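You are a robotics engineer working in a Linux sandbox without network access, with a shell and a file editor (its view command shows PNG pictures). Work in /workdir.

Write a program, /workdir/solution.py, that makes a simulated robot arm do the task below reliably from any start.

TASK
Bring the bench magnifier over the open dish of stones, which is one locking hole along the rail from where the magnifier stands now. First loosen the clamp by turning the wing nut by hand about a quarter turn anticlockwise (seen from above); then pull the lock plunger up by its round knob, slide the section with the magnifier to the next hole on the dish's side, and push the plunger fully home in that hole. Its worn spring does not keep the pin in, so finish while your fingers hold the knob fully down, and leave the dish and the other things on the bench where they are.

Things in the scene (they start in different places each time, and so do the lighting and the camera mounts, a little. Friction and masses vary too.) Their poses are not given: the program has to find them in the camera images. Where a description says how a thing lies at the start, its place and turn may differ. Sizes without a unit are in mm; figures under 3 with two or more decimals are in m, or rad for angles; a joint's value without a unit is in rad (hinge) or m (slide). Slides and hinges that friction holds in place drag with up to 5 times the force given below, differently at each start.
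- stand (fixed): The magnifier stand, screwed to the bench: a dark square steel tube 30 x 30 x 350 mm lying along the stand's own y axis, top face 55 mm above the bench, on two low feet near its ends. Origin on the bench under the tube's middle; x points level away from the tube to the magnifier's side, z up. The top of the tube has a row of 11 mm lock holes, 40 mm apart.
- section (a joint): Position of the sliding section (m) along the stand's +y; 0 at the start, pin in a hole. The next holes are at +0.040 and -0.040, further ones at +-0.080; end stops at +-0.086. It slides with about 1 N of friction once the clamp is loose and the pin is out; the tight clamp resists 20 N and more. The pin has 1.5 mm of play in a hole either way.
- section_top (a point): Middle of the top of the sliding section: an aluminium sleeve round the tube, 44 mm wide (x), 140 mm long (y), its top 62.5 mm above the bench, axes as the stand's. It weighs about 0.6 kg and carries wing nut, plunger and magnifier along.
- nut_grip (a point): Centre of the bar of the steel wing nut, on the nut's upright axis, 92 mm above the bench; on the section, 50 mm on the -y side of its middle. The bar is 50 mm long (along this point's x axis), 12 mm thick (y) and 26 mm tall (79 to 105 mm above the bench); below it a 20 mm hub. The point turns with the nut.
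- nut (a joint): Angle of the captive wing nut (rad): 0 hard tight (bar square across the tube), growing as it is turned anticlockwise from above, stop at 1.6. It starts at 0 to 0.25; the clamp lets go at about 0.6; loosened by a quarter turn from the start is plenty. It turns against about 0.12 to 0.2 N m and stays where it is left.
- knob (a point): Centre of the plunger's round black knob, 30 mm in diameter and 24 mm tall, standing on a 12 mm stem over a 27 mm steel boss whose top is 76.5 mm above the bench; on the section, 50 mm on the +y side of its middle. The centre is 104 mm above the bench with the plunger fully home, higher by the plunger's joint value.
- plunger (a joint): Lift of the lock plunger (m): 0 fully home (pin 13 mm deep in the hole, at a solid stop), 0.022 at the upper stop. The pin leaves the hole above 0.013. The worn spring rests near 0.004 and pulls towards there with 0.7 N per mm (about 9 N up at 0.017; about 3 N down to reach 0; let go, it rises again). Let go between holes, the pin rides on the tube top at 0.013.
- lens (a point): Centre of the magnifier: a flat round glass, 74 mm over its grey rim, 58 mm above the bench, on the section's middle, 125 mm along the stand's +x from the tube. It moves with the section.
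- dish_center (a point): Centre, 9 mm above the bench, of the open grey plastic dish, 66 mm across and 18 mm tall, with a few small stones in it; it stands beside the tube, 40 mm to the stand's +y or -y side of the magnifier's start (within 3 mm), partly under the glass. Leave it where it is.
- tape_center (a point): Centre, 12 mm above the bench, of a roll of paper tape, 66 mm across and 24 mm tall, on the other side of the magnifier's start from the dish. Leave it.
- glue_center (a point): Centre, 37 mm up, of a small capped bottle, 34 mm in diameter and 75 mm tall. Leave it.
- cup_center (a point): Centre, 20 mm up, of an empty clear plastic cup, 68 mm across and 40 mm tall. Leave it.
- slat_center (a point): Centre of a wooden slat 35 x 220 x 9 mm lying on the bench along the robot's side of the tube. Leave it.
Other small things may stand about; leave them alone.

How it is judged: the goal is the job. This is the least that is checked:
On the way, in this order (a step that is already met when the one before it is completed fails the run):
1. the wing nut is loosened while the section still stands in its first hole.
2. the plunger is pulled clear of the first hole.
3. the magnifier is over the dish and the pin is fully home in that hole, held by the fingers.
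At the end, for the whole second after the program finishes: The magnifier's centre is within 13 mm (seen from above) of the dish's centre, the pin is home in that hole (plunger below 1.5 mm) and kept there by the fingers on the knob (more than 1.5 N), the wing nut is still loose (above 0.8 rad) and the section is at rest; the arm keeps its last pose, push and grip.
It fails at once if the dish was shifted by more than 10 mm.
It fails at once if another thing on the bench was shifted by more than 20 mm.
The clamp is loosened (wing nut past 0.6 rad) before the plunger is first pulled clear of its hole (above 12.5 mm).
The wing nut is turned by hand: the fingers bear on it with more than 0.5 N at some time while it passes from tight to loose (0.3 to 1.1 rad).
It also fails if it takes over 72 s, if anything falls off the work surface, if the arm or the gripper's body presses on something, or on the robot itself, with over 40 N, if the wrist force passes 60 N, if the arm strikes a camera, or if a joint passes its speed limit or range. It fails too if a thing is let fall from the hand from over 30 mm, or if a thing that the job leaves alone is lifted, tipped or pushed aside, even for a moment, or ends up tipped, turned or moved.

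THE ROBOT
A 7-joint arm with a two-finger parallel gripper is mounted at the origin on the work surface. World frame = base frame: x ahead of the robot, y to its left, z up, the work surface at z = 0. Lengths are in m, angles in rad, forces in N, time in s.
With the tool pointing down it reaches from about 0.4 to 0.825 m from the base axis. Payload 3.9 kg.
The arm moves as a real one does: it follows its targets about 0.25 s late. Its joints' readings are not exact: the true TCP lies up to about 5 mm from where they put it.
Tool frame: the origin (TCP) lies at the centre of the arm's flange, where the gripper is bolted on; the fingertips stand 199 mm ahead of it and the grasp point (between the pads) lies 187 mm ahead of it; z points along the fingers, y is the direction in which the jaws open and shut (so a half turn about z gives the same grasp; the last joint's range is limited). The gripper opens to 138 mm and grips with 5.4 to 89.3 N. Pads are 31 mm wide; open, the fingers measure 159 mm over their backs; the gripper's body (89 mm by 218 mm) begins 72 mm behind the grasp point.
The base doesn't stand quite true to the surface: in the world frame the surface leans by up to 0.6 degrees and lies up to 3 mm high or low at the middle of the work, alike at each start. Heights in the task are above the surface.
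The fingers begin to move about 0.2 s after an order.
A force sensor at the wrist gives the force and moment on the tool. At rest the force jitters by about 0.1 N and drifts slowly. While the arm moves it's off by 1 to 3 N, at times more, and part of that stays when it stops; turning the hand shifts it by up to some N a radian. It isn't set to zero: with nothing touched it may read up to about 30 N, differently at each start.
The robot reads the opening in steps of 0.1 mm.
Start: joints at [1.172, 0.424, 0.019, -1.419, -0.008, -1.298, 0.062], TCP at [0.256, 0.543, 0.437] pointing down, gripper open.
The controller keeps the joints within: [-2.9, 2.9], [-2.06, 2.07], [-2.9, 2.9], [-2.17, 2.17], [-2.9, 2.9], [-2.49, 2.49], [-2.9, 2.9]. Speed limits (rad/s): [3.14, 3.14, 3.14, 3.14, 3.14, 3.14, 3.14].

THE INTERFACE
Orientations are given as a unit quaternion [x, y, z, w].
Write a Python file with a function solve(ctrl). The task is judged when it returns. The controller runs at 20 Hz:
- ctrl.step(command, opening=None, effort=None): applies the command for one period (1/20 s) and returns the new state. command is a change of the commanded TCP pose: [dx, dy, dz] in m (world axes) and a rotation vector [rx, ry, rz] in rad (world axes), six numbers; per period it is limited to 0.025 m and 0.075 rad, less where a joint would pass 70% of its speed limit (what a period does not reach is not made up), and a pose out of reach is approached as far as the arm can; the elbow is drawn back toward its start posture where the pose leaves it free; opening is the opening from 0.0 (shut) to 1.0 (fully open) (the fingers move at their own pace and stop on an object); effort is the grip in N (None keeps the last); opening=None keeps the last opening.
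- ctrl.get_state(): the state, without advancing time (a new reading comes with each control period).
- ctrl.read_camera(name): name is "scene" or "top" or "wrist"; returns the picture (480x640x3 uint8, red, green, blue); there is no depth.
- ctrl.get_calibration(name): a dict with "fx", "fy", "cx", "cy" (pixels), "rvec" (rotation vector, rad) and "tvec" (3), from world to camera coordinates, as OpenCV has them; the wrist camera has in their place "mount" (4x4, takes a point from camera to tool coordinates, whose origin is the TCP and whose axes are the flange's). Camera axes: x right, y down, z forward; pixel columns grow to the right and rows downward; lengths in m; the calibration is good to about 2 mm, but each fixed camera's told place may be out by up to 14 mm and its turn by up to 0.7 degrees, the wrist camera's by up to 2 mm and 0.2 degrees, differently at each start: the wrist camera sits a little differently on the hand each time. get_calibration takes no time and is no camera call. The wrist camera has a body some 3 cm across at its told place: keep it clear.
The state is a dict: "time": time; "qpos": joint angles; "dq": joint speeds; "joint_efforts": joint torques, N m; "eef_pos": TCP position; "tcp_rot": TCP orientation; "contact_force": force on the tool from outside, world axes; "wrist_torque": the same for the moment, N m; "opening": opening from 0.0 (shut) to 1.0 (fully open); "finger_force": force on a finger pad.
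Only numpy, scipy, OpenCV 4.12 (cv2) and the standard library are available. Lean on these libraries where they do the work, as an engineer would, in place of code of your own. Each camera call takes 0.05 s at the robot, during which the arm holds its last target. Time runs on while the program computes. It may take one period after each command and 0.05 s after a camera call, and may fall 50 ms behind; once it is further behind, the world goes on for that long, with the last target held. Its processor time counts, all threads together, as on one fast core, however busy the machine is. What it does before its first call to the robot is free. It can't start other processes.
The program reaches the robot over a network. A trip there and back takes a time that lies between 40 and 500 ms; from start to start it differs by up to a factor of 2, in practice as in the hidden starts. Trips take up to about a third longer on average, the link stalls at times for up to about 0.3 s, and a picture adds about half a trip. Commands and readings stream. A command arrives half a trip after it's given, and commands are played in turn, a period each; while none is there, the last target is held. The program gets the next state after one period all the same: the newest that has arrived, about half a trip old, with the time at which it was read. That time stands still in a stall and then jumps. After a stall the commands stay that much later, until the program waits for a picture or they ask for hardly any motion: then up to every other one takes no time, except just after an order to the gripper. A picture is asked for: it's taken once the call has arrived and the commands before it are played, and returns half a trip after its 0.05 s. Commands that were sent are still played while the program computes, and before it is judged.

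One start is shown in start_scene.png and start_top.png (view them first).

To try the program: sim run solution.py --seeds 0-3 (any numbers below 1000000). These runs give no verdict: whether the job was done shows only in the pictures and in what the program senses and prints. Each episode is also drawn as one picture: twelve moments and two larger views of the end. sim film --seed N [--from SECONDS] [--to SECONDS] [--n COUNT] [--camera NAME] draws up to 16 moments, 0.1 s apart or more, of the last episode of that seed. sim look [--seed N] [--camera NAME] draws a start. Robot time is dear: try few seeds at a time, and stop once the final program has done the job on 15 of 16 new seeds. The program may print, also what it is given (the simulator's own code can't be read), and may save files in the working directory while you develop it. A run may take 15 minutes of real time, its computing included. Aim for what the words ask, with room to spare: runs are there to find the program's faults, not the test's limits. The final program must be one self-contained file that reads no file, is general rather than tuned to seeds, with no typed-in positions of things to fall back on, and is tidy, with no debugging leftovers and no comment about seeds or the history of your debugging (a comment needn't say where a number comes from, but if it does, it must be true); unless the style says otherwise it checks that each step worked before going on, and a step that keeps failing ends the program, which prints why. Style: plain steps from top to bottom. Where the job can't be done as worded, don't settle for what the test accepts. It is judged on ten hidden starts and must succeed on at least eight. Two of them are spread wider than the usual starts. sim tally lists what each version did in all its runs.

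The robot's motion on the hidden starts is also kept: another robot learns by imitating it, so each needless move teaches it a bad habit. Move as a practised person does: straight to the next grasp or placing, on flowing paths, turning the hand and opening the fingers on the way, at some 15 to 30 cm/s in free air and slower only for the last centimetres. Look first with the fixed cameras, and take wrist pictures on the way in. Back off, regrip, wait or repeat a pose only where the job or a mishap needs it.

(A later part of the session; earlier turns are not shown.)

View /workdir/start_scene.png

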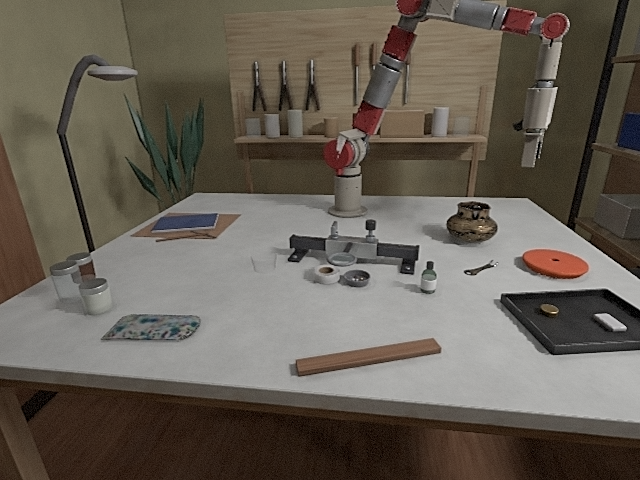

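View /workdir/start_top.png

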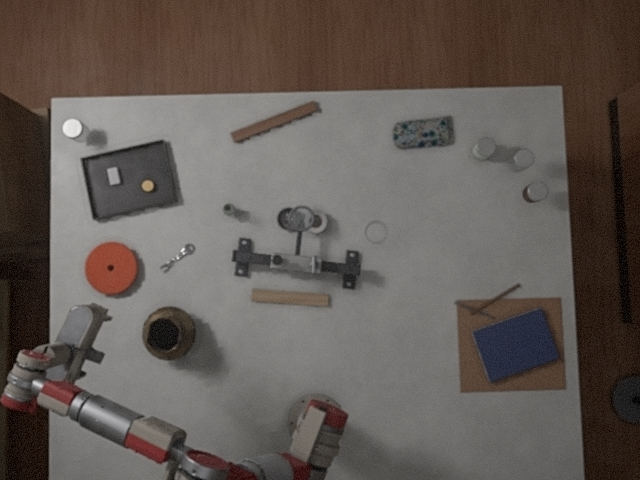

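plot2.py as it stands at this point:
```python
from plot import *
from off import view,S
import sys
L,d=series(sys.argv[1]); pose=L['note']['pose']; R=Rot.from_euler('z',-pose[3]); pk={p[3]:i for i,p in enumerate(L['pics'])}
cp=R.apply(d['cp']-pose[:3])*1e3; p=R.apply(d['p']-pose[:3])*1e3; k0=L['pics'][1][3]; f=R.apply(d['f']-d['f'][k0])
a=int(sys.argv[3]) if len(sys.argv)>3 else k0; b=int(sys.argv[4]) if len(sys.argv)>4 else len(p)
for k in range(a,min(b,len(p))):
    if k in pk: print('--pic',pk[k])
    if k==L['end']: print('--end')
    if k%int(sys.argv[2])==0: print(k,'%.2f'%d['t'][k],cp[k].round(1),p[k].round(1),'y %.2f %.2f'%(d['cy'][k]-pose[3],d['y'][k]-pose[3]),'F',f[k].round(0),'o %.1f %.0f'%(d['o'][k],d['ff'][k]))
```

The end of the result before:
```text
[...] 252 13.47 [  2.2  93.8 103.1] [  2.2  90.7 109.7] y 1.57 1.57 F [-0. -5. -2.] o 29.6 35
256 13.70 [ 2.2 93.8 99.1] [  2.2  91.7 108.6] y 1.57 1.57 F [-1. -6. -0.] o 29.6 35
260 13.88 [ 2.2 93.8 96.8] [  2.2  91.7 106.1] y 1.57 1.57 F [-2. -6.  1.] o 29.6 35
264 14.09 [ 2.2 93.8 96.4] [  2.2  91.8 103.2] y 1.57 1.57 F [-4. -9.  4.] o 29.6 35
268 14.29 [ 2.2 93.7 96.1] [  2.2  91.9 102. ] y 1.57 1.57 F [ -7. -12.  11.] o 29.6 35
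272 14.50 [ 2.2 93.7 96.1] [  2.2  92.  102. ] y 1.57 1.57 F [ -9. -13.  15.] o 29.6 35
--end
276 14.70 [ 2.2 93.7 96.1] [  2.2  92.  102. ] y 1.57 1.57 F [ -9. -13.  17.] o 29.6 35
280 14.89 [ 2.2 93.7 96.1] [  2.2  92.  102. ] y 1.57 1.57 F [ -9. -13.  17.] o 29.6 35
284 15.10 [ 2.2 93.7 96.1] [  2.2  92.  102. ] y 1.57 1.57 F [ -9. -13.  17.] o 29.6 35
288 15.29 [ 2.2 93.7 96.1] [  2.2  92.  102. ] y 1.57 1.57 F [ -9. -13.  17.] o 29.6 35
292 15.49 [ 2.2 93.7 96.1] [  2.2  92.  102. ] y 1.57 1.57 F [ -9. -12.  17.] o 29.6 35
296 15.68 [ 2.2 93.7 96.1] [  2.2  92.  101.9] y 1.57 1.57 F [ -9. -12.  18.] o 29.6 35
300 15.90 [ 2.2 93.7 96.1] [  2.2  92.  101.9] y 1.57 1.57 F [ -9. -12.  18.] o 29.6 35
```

```bash
cd /workdir; (cat solution.py; cat <<'E'
_slide = slide_to_hole
def slide_to_hole(arm, hole, heading, run_up):
    if run_up == 0.012:
        arm.glide(np.append((hole + 0.022 * heading)[:2], arm.target[2]), 0.05); arm.glide(hole + 0.022 * heading + RIDE_LIFT * UP, 0.05); arm.pause(1.0)
        return False
    return _slide(arm, hole, heading, run_up)
E
cat logwrap.py; echo 'WALLS=False') > dev.py; sim run dev.py --seeds 101 > out.txt; cat out.txt; python3 summ.py out.txt; python3 plot2.py $(grep -o 'log r[0-9]*' out.txt | cut -c5-) 6 230; cat solution.py
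```

```text
seed 101: ran (24.9 s, 0.28 s of it while the program computed)
  peaks (forces smoothed over 0.04 s; joint_speed as a share of its limit): {'wrist_N': 26.73, 'joint_speed': 0.32}
  printed:
    The pin missed the hole.
    Done: the pin is home in the hole on the dish's side, and the knob is held down.
    log r18220185
seed 101 drawn, picture: /workdir/pics/film_30_101.png
1 run
seed 101 Done T21.6 peak 26.73 pics 2 r0.57 yaw-az 27 sc 0.70 0.79 off 11 ev -0.7 -0.7 | nut 0.21->1.52 F17 | knob [ 1.6 -0.6  0.6] lift 17.5 land 30 ride F28 | end dy -42.2 dz -5.0 -5.0 Fz 17..18 drift 0.02 miss 1 q4 -1.77 q7 -2.00
234 12.81 [  1.6  23.3 124. ] [  1.6  49.4 119.5] y 1.57 1.57 F [  4.  -2. -10.] o 29.6 35
240 13.11 [  1.6   8.5 124. ] [  1.6  49.1 121.3] y 1.57 1.57 F [  2.   6. -11.] o 29.6 35
246 13.40 [  1.6  -6.4 124. ] [  1.5  36.5 122.1] y 1.57 1.57 F [  2.   4. -11.] o 29.6 35
252 13.70 [  1.6 -12.6 124. ] [  1.5  21.9 122. ] y 1.57 1.57 F [  1.   6. -11.] o 29.6 35
258 13.98 [  1.6 -12.6 118.5] [  1.4   8.  122. ] y 1.57 1.57 F [  2.   5. -11.] o 29.6 35
264 14.25 [  1.6 -12.6 111.1] [  1.4  -1.8 121.9] y 1.57 1.57 F [  1.   5. -11.] o 29.6 35
270 14.61 [  1.6 -12.6 111. ] [  1.4  -4.1 119.5] y 1.57 1.57 F [-0.  5. -9.] o 29.6 35
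276 14.91 [  1.6 -12.6 111. ] [  1.4  -6.9 114.8] y 1.57 1.57 F [-1.  5. -6.] o 29.6 35
282 15.18 [  1.6 -12.6 111. ] [  1.4  -8.6 113.7] y 1.57 1.57 F [-2.  5. -4.] o 29.6 35
288 15.45 [  1.6 -12.  113.3] [  1.4  -9.1 113.7] y 1.57 1.57 F [-2.  5. -3.] o 29.6 35
294 15.78 [  1.4  -9.  123.8] [  1.4  -9.2 113.7] y 1.57 1.57 F [-1.  5. -3.] o 29.6 35
300 16.11 [  1.4  -8.9 124. ] [  1.4  -9.2 114.6] y 1.57 1.57 F [ 1.  2. -6.] o 29.6 35
306 16.39 [  1.5  -0.5 123.9] [  1.4  -9.2 120.9] y 1.57 1.57 F [  3.  -0. -11.] o 29.6 35
312 16.66 [  1.5  13.9 122.7] [  1.4  -9.1 121.9] y 1.57 1.57 F [  3.  -2. -12.] o 29.6 35
318 16.97 [  1.6  27.5 118.4] [  1.4  -4.  124. ] y 1.57 1.57 F [  4.  -4. -16.] o 29.6 35
324 17.30 [  1.6  28.8 110.7] [  1.5  10.8 123.3] y 1.57 1.57 F [  3.  -5. -12.] o 29.6 35
330 17.61 [  1.6  25.2 109.1] [  1.5  19.2 118.4] y 1.57 1.57 F [ 2. -4. -9.] o 29.6 35
336 17.88 [  1.6  21.6 107.8] [  1.5  19.4 117. ] y 1.57 1.57 F [ 1. -5. -7.] o 29.6 35
342 18.20 [  1.6  18.  106.6] [  1.6  19.5 113.5] y 1.57 1.57 F [-2. -2.  6.] o 29.6 35
348 18.48 [  1.6  14.4 106.7] [  1.6  19.5 113. ] y 1.57 1.57 F [-3. -0. 21.] o 29.6 35
354 18.79 [  1.6  10.8 107.4] [  1.5  19.5 112.9] y 1.57 1.57 F [-3.  0. 26.] o 29.6 35
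360 19.11 [  1.6   7.2 108.4] [  1.6  19.5 112.8] y 1.57 1.57 F [-6.  2. 28.] o 29.6 35
366 19.38 [  1.6   3.6 109.4] [  1.6  19.3 112.8] y 1.57 1.57 F [-6.  6. 27.] o 29.6 35
372 19.65 [  1.6  -0.  110.3] [  1.6  18.9 112.9] y 1.57 1.58 F [-5.  9. 25.] o 29.6 35
378 20.00 [  1.6  -3.6 111. ] [  1.5  18.2 112.9] y 1.57 1.58 F [-4. 12. 22.] o 29.6 35
384 20.27 [  1.6  -2.  107.4] [  1.5  11.5 108.5] y 1.57 1.58 F [-1.  7. -2.] o 29.6 35
390 20.60 [ 1.6  2.  99.9] [  1.5   7.  108.6] y 1.57 1.57 F [ 1. 10. -1.] o 29.6 35
396 20.90 [ 1.6  3.8 97.2] [  1.5   7.1 106.5] y 1.57 1.57 F [-3.  9.  3.] o 29.6 35
402 21.21 [ 1.6  4.6 96. ] [  1.5   7.2 102. ] y 1.57 1.57 F [-5.  5.  6.] o 29.6 35
408 21.48 [ 1.6  4.8 95.8] [  1.6   7.2 101.7] y 1.57 1.57 F [-6.  4. 15.] o 29.6 35
--end
414 21.77 [ 1.6  4.8 95.8] [  1.6   7.2 101.6] y 1.57 1.57 F [-7.  4. 18.] o 29.6 35
420 22.07 [ 1.6  4.8 95.8] [  1.6   7.2 101.6] y 1.57 1.57 F [-7.  5. 18.] o 29.6 35
426 22.40 [ 1.6  4.8 95.8] [  1.6   7.2 101.6] y 1.57 1.57 F [-7.  4. 18.] o 29.6 35
432 22.71 [ 1.6  4.8 95.8] [  1.6   7.2 101.6] y 1.57 1.57 F [-7.  5. 18.] o 29.6 35
438 23.01 [ 1.6  4.8 95.8] [  1.5   7.2 101.6] y 1.57 1.57 F [-7.  5. 18.] o 29.6 35
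"""Move the bench magnifier one lock hole along its rail, to stand over the dish.

Loosen the wing nut, lift the plunger by its knob, slide the section, and hold the
plunger home in the next hole. Lengths are in m unless marked mm, angles in rad.
A stand pose is (x, y, z, yaw) of the stand's origin in the world.
"""
import cv2
import numpy as np
from scipy.optimize import least_squares
from scipy.spatial.transform import Rotation

# The robot
PERIOD = 0.05
START_TCP = np.array([0.256, 0.543, 0.437])  # the controller's first target
START_YAW = 1.130
GRASP_DEPTH = 0.187
FULL_OPENING = 0.138
TURN_RATE = 1.1
FORCE_LIMIT = 50.0
UP = np.array([0.0, 0.0, 1.0])

# The stand, in its own frame
LOOK_POINT = np.array([0.0, 0.0, 0.21])
NUT_GRIP = np.array([0.0, -0.05, 0.094])
KNOB_GRIP = np.array([0.0, 0.05, 0.106])
NUT_THICKNESS = 0.012
NUT_LOOSE = 1.53  # just short of the nut's stop
KNOB_DIAMETER = 0.030
HOLE_PITCH = 0.040

# The plunger: heights from where its spring rests, and forces (N) with which the hand presses
CLEAR_LIFT = 0.010  # the pin is out of the hole
TUBE_LIFT = 0.007  # the least at which the pin stands on the tube
RIDE_LIFT = 0.005  # ordered when setting the pin down, so that it bears on the tube
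DIP = 0.0012  # a drop from the tube that shows the hole
HOME_DROP = 0.004
RIDE_PRESS = (7.0, 16.0)
HOME_PRESS = 8.0


class StepFailed(Exception):
    """A step did not work, and the job cannot go on."""


# ---------------------------------------------------------------- cameras

class View:
    """One picture and the camera's pose when it was taken."""

    def __init__(self, ctrl, name):
        self.grey = cv2.cvtColor(ctrl.read_camera(name).astype(np.float32), cv2.COLOR_RGB2GRAY)
        state = ctrl.get_state()
        cal = ctrl.get_calibration(name)
        self.focal = np.array([cal["fx"], cal["fy"]])
        self.centre = np.array([cal["cx"], cal["cy"]])
        if name == "wrist":
            tool = np.eye(4)
            tool[:3, :3] = Rotation.from_quat(state["tcp_rot"]).as_matrix()
            tool[:3, 3] = state["eef_pos"]
            to_camera = np.linalg.inv(tool @ cal["mount"])
            self.rot, self.shift = to_camera[:3, :3], to_camera[:3, 3]
        else:
            self.rot = Rotation.from_rotvec(cal["rvec"]).as_matrix()
            self.shift = np.asarray(cal["tvec"])

    def project(self, points):
        p = points @ self.rot.T + self.shift
        return self.focal * p[..., :2] / p[..., 2:] + self.centre

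    def log_grey(self, blur):
        return cv2.GaussianBlur(np.log(self.grey + 10), (0, 0), blur)


def sample(image, pixels):
    """The image's values at a 2-D array of pixel positions."""
    return cv2.remap(image, pixels.astype(np.float32), None, cv2.INTER_LINEAR,
                     borderMode=cv2.BORDER_REPLICATE)


def in_picture(pixels):
    return ((pixels > 4) & (pixels < [635, 475])).all(axis=-1)


def to_world(pose, points):
    return points @ Rotation.from_euler("z", pose[3]).as_matrix().T + pose[:3]


def level_grid(xs, ys, z):
    x, y = np.meshgrid(xs, ys, indexing="ij")
    return np.stack([x, y, np.full_like(x, z)], axis=-1)


# ---------------------------------------------------------------- seeing

MAP_STEP = 0.004
TEMPLATE_HALF = 50


def stand_template(yaw):
    """The stand's dark parts (tube, feet, lens arm, knob) seen from above."""
    ticks = np.arange(-TEMPLATE_HALF, TEMPLATE_HALF + 1) * MAP_STEP
    local = to_world(np.array([0, 0, 0, -yaw]), level_grid(ticks, ticks, 0))[..., :2]

    def box(centre, half):
        return np.clip((half - abs(local - centre)) / MAP_STEP + 0.5, 0, 1).prod(axis=-1)

    parts = [box((0.055, 0), (0.033, 0.006)), box((0, 0.05), (0.013, 0.013))]
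    for side in (1, -1):
        parts.append(box((0, side * 0.1225), (0.015, 0.0525)))
        parts.append(box((0, side * 0.153), (0.055, 0.017)))
    dark = np.max(parts, axis=0)
    around = box((0, 0), (0.08, 0.195))
    return (around * dark.sum() / around.sum() - dark).astype(np.float32)


def find_stand(view, templates):
    """Rough stand pose from the top camera, and the match's correlation."""
    xs, ys = np.arange(0.1, 1.05, MAP_STEP), np.arange(-0.6, 0.6, MAP_STEP)
    bench = sample(view.log_grey(0.7), view.project(level_grid(xs, ys, 0.04)))
    matches = []
    for yaw, template in templates:
        _, score, _, (j, i) = cv2.minMaxLoc(cv2.matchTemplate(bench, template, cv2.TM_CCOEFF_NORMED))
        matches.append((score, xs[i + TEMPLATE_HALF], ys[j + TEMPLATE_HALF], 0.0, yaw))
    score, *pose = max(matches)
    return np.array(pose), score


def stand_edges():
    """Points on the stand's outline, each with the direction from dark to light.

    Feet, end caps, lens arm and the rounding of the tube were measured in wrist pictures.
    """
    lines = []  # from (mm), to (mm), number of points, direction
    for s in (1, -1):
        lines += [
            ((-14.2, s * 84, 54.5), (-14.2, s * 126, 54.5), 8, (-1, 0, 0)),  # tube, near side
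            ((14.5, s * 80, 26), (14.5, s * 122, 26), 8, (1, 0, 0)),  # tube, far side
            ((3, s * 69.6, 62.5), (12, s * 69.6, 62.5), 5, (0, -s, 0)),  # sleeve's end
            ((30, s * 6.8, 58), (80, s * 6.8, 58), 8, (0, s, 0)),  # lens arm
            ((-10, s * 180, 56), (10, s * 180, 56), 6, (0, s, 0)),  # end cap
            ((55, s * 142, 8), (55, s * 166, 8), 6, (1, 0, 0)),  # foot's tip
            ((32, s * 172.5, 8), (50, s * 172.5, 8), 5, (0, s, 0)),  # foot, outer side
            ((32, s * 138.5, 0), (50, s * 138.5, 0), 5, (0, -s, 0)),  # foot, inner side
        ]
    points = np.vstack([np.linspace(a, b, n) for a, b, n, _ in lines]) / 1000
    normals = np.vstack([np.tile(d, (n, 1)) for _, _, n, d in lines]).astype(float)
    return points, normals


def fit_stand(view, rough):
    """Stand pose from a wrist picture, and the share of its outline that fits."""
    points, normals = stand_edges()

    # Search round the rough pose for the best dark-to-light contrast across the outline.
    light = view.log_grey(2)
    ticks = np.arange(-0.051, 0.052, 0.003)
    shifts = level_grid(ticks, ticks, 0).reshape(-1, 1, 3)
    trials = []
    for turn in np.radians(np.arange(-4.5, 4.6, 1.5)):
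        pose = rough + [0, 0, 0, turn]
        outside, inside = (sample(light, view.project(to_world(pose, points + d * normals) + shifts))
                           for d in (0.003, -0.003))
        score = np.clip(outside - inside, -0.5, 0.5).mean(axis=1)
        trials.append((score.max(), *(pose + np.append(shifts[score.argmax()], 0))))
    pose = np.array(max(trials)[1:])

    # Snap each point to the edge beside it and fit the pose to those edges.
    grey = cv2.GaussianBlur(view.grey, (0, 0), 0.8)
    for reach in (7, 3):
        pixels = view.project(to_world(pose, points))
        across = view.project(to_world(pose, points + 0.001 * normals)) - pixels
        across /= np.linalg.norm(across, axis=1, keepdims=True)
        steps = np.arange(-reach, reach + 0.1, 0.25)
        line = pixels[:, None] + steps[:, None] * across[:, None]
        rise = sample(grey, line + across[:, None]) - sample(grey, line - across[:, None])
        offset = steps[rise.argmax(axis=1)]
        seen = (rise.max(axis=1) > 8) & (abs(offset) < reach) & in_picture(pixels)
        if seen.mean() < 0.3:
            return pose, 0.0
        edges = pixels + offset[:, None] * across
        fit = least_squares(
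            lambda p: ((view.project(to_world(p, points)) - edges) * across).sum(axis=1)[seen],
            pose, loss="soft_l1", f_scale=0.5, x_scale=0.001)
        pose = fit.x
    return pose, np.sum(abs(fit.fun) < 1.5) / len(points)


def dish_evidence(view, pose):
    """Log brightness of the -y thing over the +y thing: the dish is darker than the tape."""
    angle, radius = np.meshgrid(np.radians(np.arange(10, 171, 5)), [0.023, 0.026, 0.029])
    light = view.log_grey(0.7)
    level = {}
    for side in (1, -1):
        half_ring = np.stack([0.125 + radius * np.cos(angle),
                              side * (HOLE_PITCH + radius * np.sin(angle)),
                              np.full_like(angle, 0.02)], axis=-1)
        pixels = view.project(to_world(pose, half_ring))
        if in_picture(pixels).mean() < 0.25:
            return 0.0
        level[side] = np.median(sample(light, pixels)[in_picture(pixels)])
    return level[-1] - level[1]


def nut_angle(view, pose):
    """The turn along which the streaks on top of the wing nut's bar run straightest."""
    top = to_world(pose, np.array([0.0, NUT_GRIP[1], 0.103]))
    bar = level_grid(np.linspace(-0.018, 0.018, 37), np.linspace(-0.007, 0.007, 29), 0)
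    angles = np.arange(-0.04, 0.31, 0.01)
    sharpness = []
    for angle in angles:
        patch = sample(view.grey, view.project(to_world(np.append(top, pose[3] + angle), bar)))
        sharpness.append(np.square(np.diff(patch.mean(axis=0))).sum())
    return float(np.clip(angles[np.argmax(sharpness)], 0.0, 0.25))


# ---------------------------------------------------------------- moving

class Arm:
    """Moves the grasp point with the hand pointing down.

    `target` and `yaw` are what was ordered. Under load the arm stays millimetres short
    of them, so steps in contact are judged by `position`, which is measured.
    """

    def __init__(self, ctrl):
        self.ctrl = ctrl
        self.target = START_TCP - GRASP_DEPTH * UP
        self.yaw = START_YAW
        self.zero_force()

    @property
    def state(self):
        return self.ctrl.get_state()

    @property
    def position(self):
        state = self.state
        return state["eef_pos"] + Rotation.from_quat(state["tcp_rot"]).apply(GRASP_DEPTH * UP)

    @property
    def yaw_lag(self):
        x_axis = Rotation.from_quat(self.state["tcp_rot"]).as_matrix()[:, 0]
        return np.angle(np.exp(1j * self.yaw) / complex(x_axis[0], x_axis[1]))

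    @property
    def gap(self):
        return self.state["opening"] * FULL_OPENING

    @property
    def force(self):
        return self.state["contact_force"] - self.force_at_rest

    def zero_force(self):
        self.force_at_rest = np.array(self.state["contact_force"])

    def step(self, move=(0.0, 0.0, 0.0), turn=0.0, **fingers):
        self.ctrl.step(np.r_[move, 0.0, 0.0, turn], **fingers)
        self.target = self.target + move
        self.yaw += turn
        if np.linalg.norm(self.force) > FORCE_LIMIT:
            self.ctrl.step(np.r_[0.004 * self.force / np.linalg.norm(self.force), 0.0, 0.0, 0.0])
            raise StepFailed("the hand met too much resistance")

    def glide(self, goal, speed, yaw=None, via=None, ramp=0.4, gap=None):
        """Go to `goal` with soft ends, curving toward `via`, turning and setting the fingers."""
        start, turn = self.target, 0.0 if yaw is None else yaw - self.yaw
        via = (start + goal) / 2 if via is None else via
        t = np.linspace(0, 1, 60)[:, None]
        curve = (1 - t) ** 2 * start + 2 * t * (1 - t) * via + t ** 2 * goal
        length = np.r_[0, np.cumsum(np.linalg.norm(np.diff(curve, axis=0), axis=1))]
        periods = int(max(length[-1] / speed, abs(turn) / TURN_RATE) / PERIOD) + 1
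        pace = np.convolve(np.ones(periods), np.hanning(round(ramp / PERIOD) + 2)[1:-1])
        pace /= pace.sum()
        fingers = {} if gap is None else {"opening": gap / FULL_OPENING}
        for share, done in zip(pace, np.cumsum(pace)):
            point = np.array([np.interp(done * length[-1], length, axis) for axis in curve.T])
            self.step(point - self.target, share * turn, **fingers)
            fingers = {}

    def pause(self, seconds):
        for _ in range(round(seconds / PERIOD)):
            self.step()

    def wait_until(self, condition, timeout):
        for _ in range(round(timeout / PERIOD)):
            if condition():
                return True
            self.step()
        return condition()

    def arrive(self, within):
        if not self.wait_until(lambda: np.linalg.norm(self.position - self.target) < within, 3.0):
            raise StepFailed("the arm did not reach its target")

    def grip(self, width, effort):
        """Close the fingers; true if they hold something of this width."""
        self.step(opening=0.0, effort=effort)
        return self.wait_until(
            lambda: self.state["finger_force"] > 0.7 * effort and abs(self.gap - width) < 0.004, 2.5)

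    def release(self, gap):
        self.step(opening=gap / FULL_OPENING)
        if not self.wait_until(lambda: self.state["finger_force"] < 1.0, 2.5):
            raise StepFailed("the fingers did not let go")


# ---------------------------------------------------------------- the steps

def spot_stand(ctrl, templates):
    """Find the stand roughly with the top camera."""
    for _ in range(3):
        view = View(ctrl, "top")
        pose, score = find_stand(view, templates)
        if score > 0.37:
            return pose, view
    raise StepFailed("the top camera does not show the stand")


def look_at_stand(arm, pose):
    """Bring the open hand over the stand and measure it with the wrist camera."""
    for _ in range(3):
        arm.glide(to_world(pose, LOOK_POINT), 0.28, yaw=pose[3], ramp=0.6, gap=FULL_OPENING)
        arm.arrive(0.006)
        view = View(arm.ctrl, "wrist")
        fitted, share = fit_stand(view, pose)
        if share > 0.5 and abs(fitted[2]) < 0.015:
            return fitted, view
        if share > 0.25:
            pose = fitted * [1, 1, 0, 1]
    raise StepFailed("the wrist camera does not show the stand clearly")


def toward_dish(pose, evidence):
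    """The direction along the rail, in the world, in which the dish stands."""
    if abs(evidence) < 0.15:
        raise StepFailed("the dish cannot be told from the tape")
    return np.sign(evidence) * np.array([-np.sin(pose[3]), np.cos(pose[3]), 0.0])


def take_nut(arm, pose, angle):
    """Come down on the wing nut's bar and grip it across its thickness."""
    nut = to_world(pose, NUT_GRIP)
    arm.glide(nut, 0.17, yaw=pose[3] + angle, via=nut + 0.09 * UP, ramp=0.6, gap=0.05)
    for _ in range(2):
        arm.arrive(0.012)
        if arm.grip(NUT_THICKNESS, 45.0):
            return
        arm.release(0.05)
    raise StepFailed("the fingers did not get hold of the wing nut")


def loosen_nut(arm, pose):
    """Turn the nut anticlockwise until its bar lies along the tube, and let go."""
    arm.glide(arm.target, 0.1, yaw=pose[3] + NUT_LOOSE, ramp=0.3)
    if not arm.wait_until(lambda: abs(arm.yaw_lag) < 0.15, 2.5):
        raise StepFailed("the wing nut would not turn")
    if abs(arm.gap - NUT_THICKNESS) > 0.004:
        raise StepFailed("the wing nut slipped in the fingers")
    arm.release(0.064)


def take_knob(arm, pose):
    """Pass the open fingers along the tube to the knob and grip it; returns where it rests."""
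    arm.glide(to_world(pose, KNOB_GRIP), 0.17, yaw=pose[3] + np.pi / 2)
    for _ in range(2):
        arm.arrive(0.012)
        arm.zero_force()
        if arm.grip(KNOB_DIAMETER, 35.0):
            return np.append(arm.position[:2], arm.target[2])
        arm.release(0.064)
    raise StepFailed("the fingers did not get hold of the knob")


def lift_pin(arm, rest):
    """Pull the knob up until the pin is clear of the tube."""
    for lift in (0.018, 0.021, 0.024):
        arm.glide(np.append(arm.position[:2], rest[2] + lift), 0.05, ramp=0.25)
        if arm.wait_until(lambda: arm.position[2] > rest[2] + CLEAR_LIFT, 1.5):
            return
    raise StepFailed("the plunger would not come up")


def slide_to_hole(arm, hole, heading, run_up):
    """Slide the section until the pin dips into the next hole; true if it does.

    `hole` is where the knob would rest in that hole. The arm's joints stick too much to
    hit it from above, so the pin is set down `run_up` before it and drawn along the tube.
    """
    landing = hole - run_up * heading
    via = np.append((landing - 0.006 * heading)[:2], arm.target[2])
    arm.glide(landing + RIDE_LIFT * UP, 0.05, via=via, ramp=0.2)

    tube_lift = TUBE_LIFT
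    for _ in range(round(6.0 / PERIOD)):
        offset, press = arm.position - hole, arm.force[2]
        along, lift = offset @ heading, offset[2]
        if press > 3.0:
            tube_lift = max(tube_lift, lift)
        if abs(along) < 0.006 and lift < tube_lift - DIP and press < RIDE_PRESS[0]:
            return True
        if along > 0.008:
            break
        advance = 0.012 if along < 0.004 and -arm.force @ heading < 22.0 else 0.0
        rise = 0.0003 * (press - np.clip(press, *RIDE_PRESS))
        if arm.target[2] < hole[2] - 0.003:
            rise = max(rise, 0.0)
        arm.step((advance * heading + rise * UP) * PERIOD)
    return False


def push_pin_home(arm, hole, heading):
    """Ease off the sideways pull and press the knob down onto its stop; true if it gets there.

    The target never leads the hand by much, which bounds the force however late the readings are.
    """
    home = hole[2] - HOME_DROP
    eased = hole + 0.004 * heading
    for _ in range(round(6.0 / PERIOD)):
        height, press = arm.position[2], arm.force[2]
        if height < home + 0.001 and press > HOME_PRESS:
            arm.pause(0.3)
            return True
        if press > 25.0:
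            break
        speed = 0.025 if arm.target[2] > home - 0.005 else 0.002
        down = np.clip(arm.target[2] - (height - 0.010), 0.0, speed * PERIOD)
        arm.step(np.append(0.12 * (eased - arm.target)[:2], -down))
    return False


def move_plunger(arm, rest, heading):
    """Lift the pin, slide it one hole along and push it home; after a miss, with a longer run-up."""
    hole = rest + HOLE_PITCH * heading
    for run_up in (0.012, 0.020, 0.024):
        lift_pin(arm, rest)
        if slide_to_hole(arm, hole, heading, run_up) and push_pin_home(arm, hole, heading):
            return
        print("The pin missed the hole.")
    raise StepFailed("the pin would not go home in the next hole")


def solve(ctrl):
    templates = [(yaw, stand_template(yaw)) for yaw in np.radians(np.arange(-90, 91, 3))]
    arm = Arm(ctrl)
    try:
        rough, top_view = spot_stand(ctrl, templates)
        pose, wrist_view = look_at_stand(arm, rough)
        heading = toward_dish(pose, dish_evidence(top_view, rough) + dish_evidence(wrist_view, pose))

        take_nut(arm, pose, nut_angle(wrist_view, pose))
        loosen_nut(arm, pose)

        rest = take_knob(arm, pose)
        move_plunger(arm, rest, heading)
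    except StepFailed as failure:
        print("Stopped:", failure)
    else:
        print("Done: the pin is home in the hole on the dish's side, and the knob is held down.")
```

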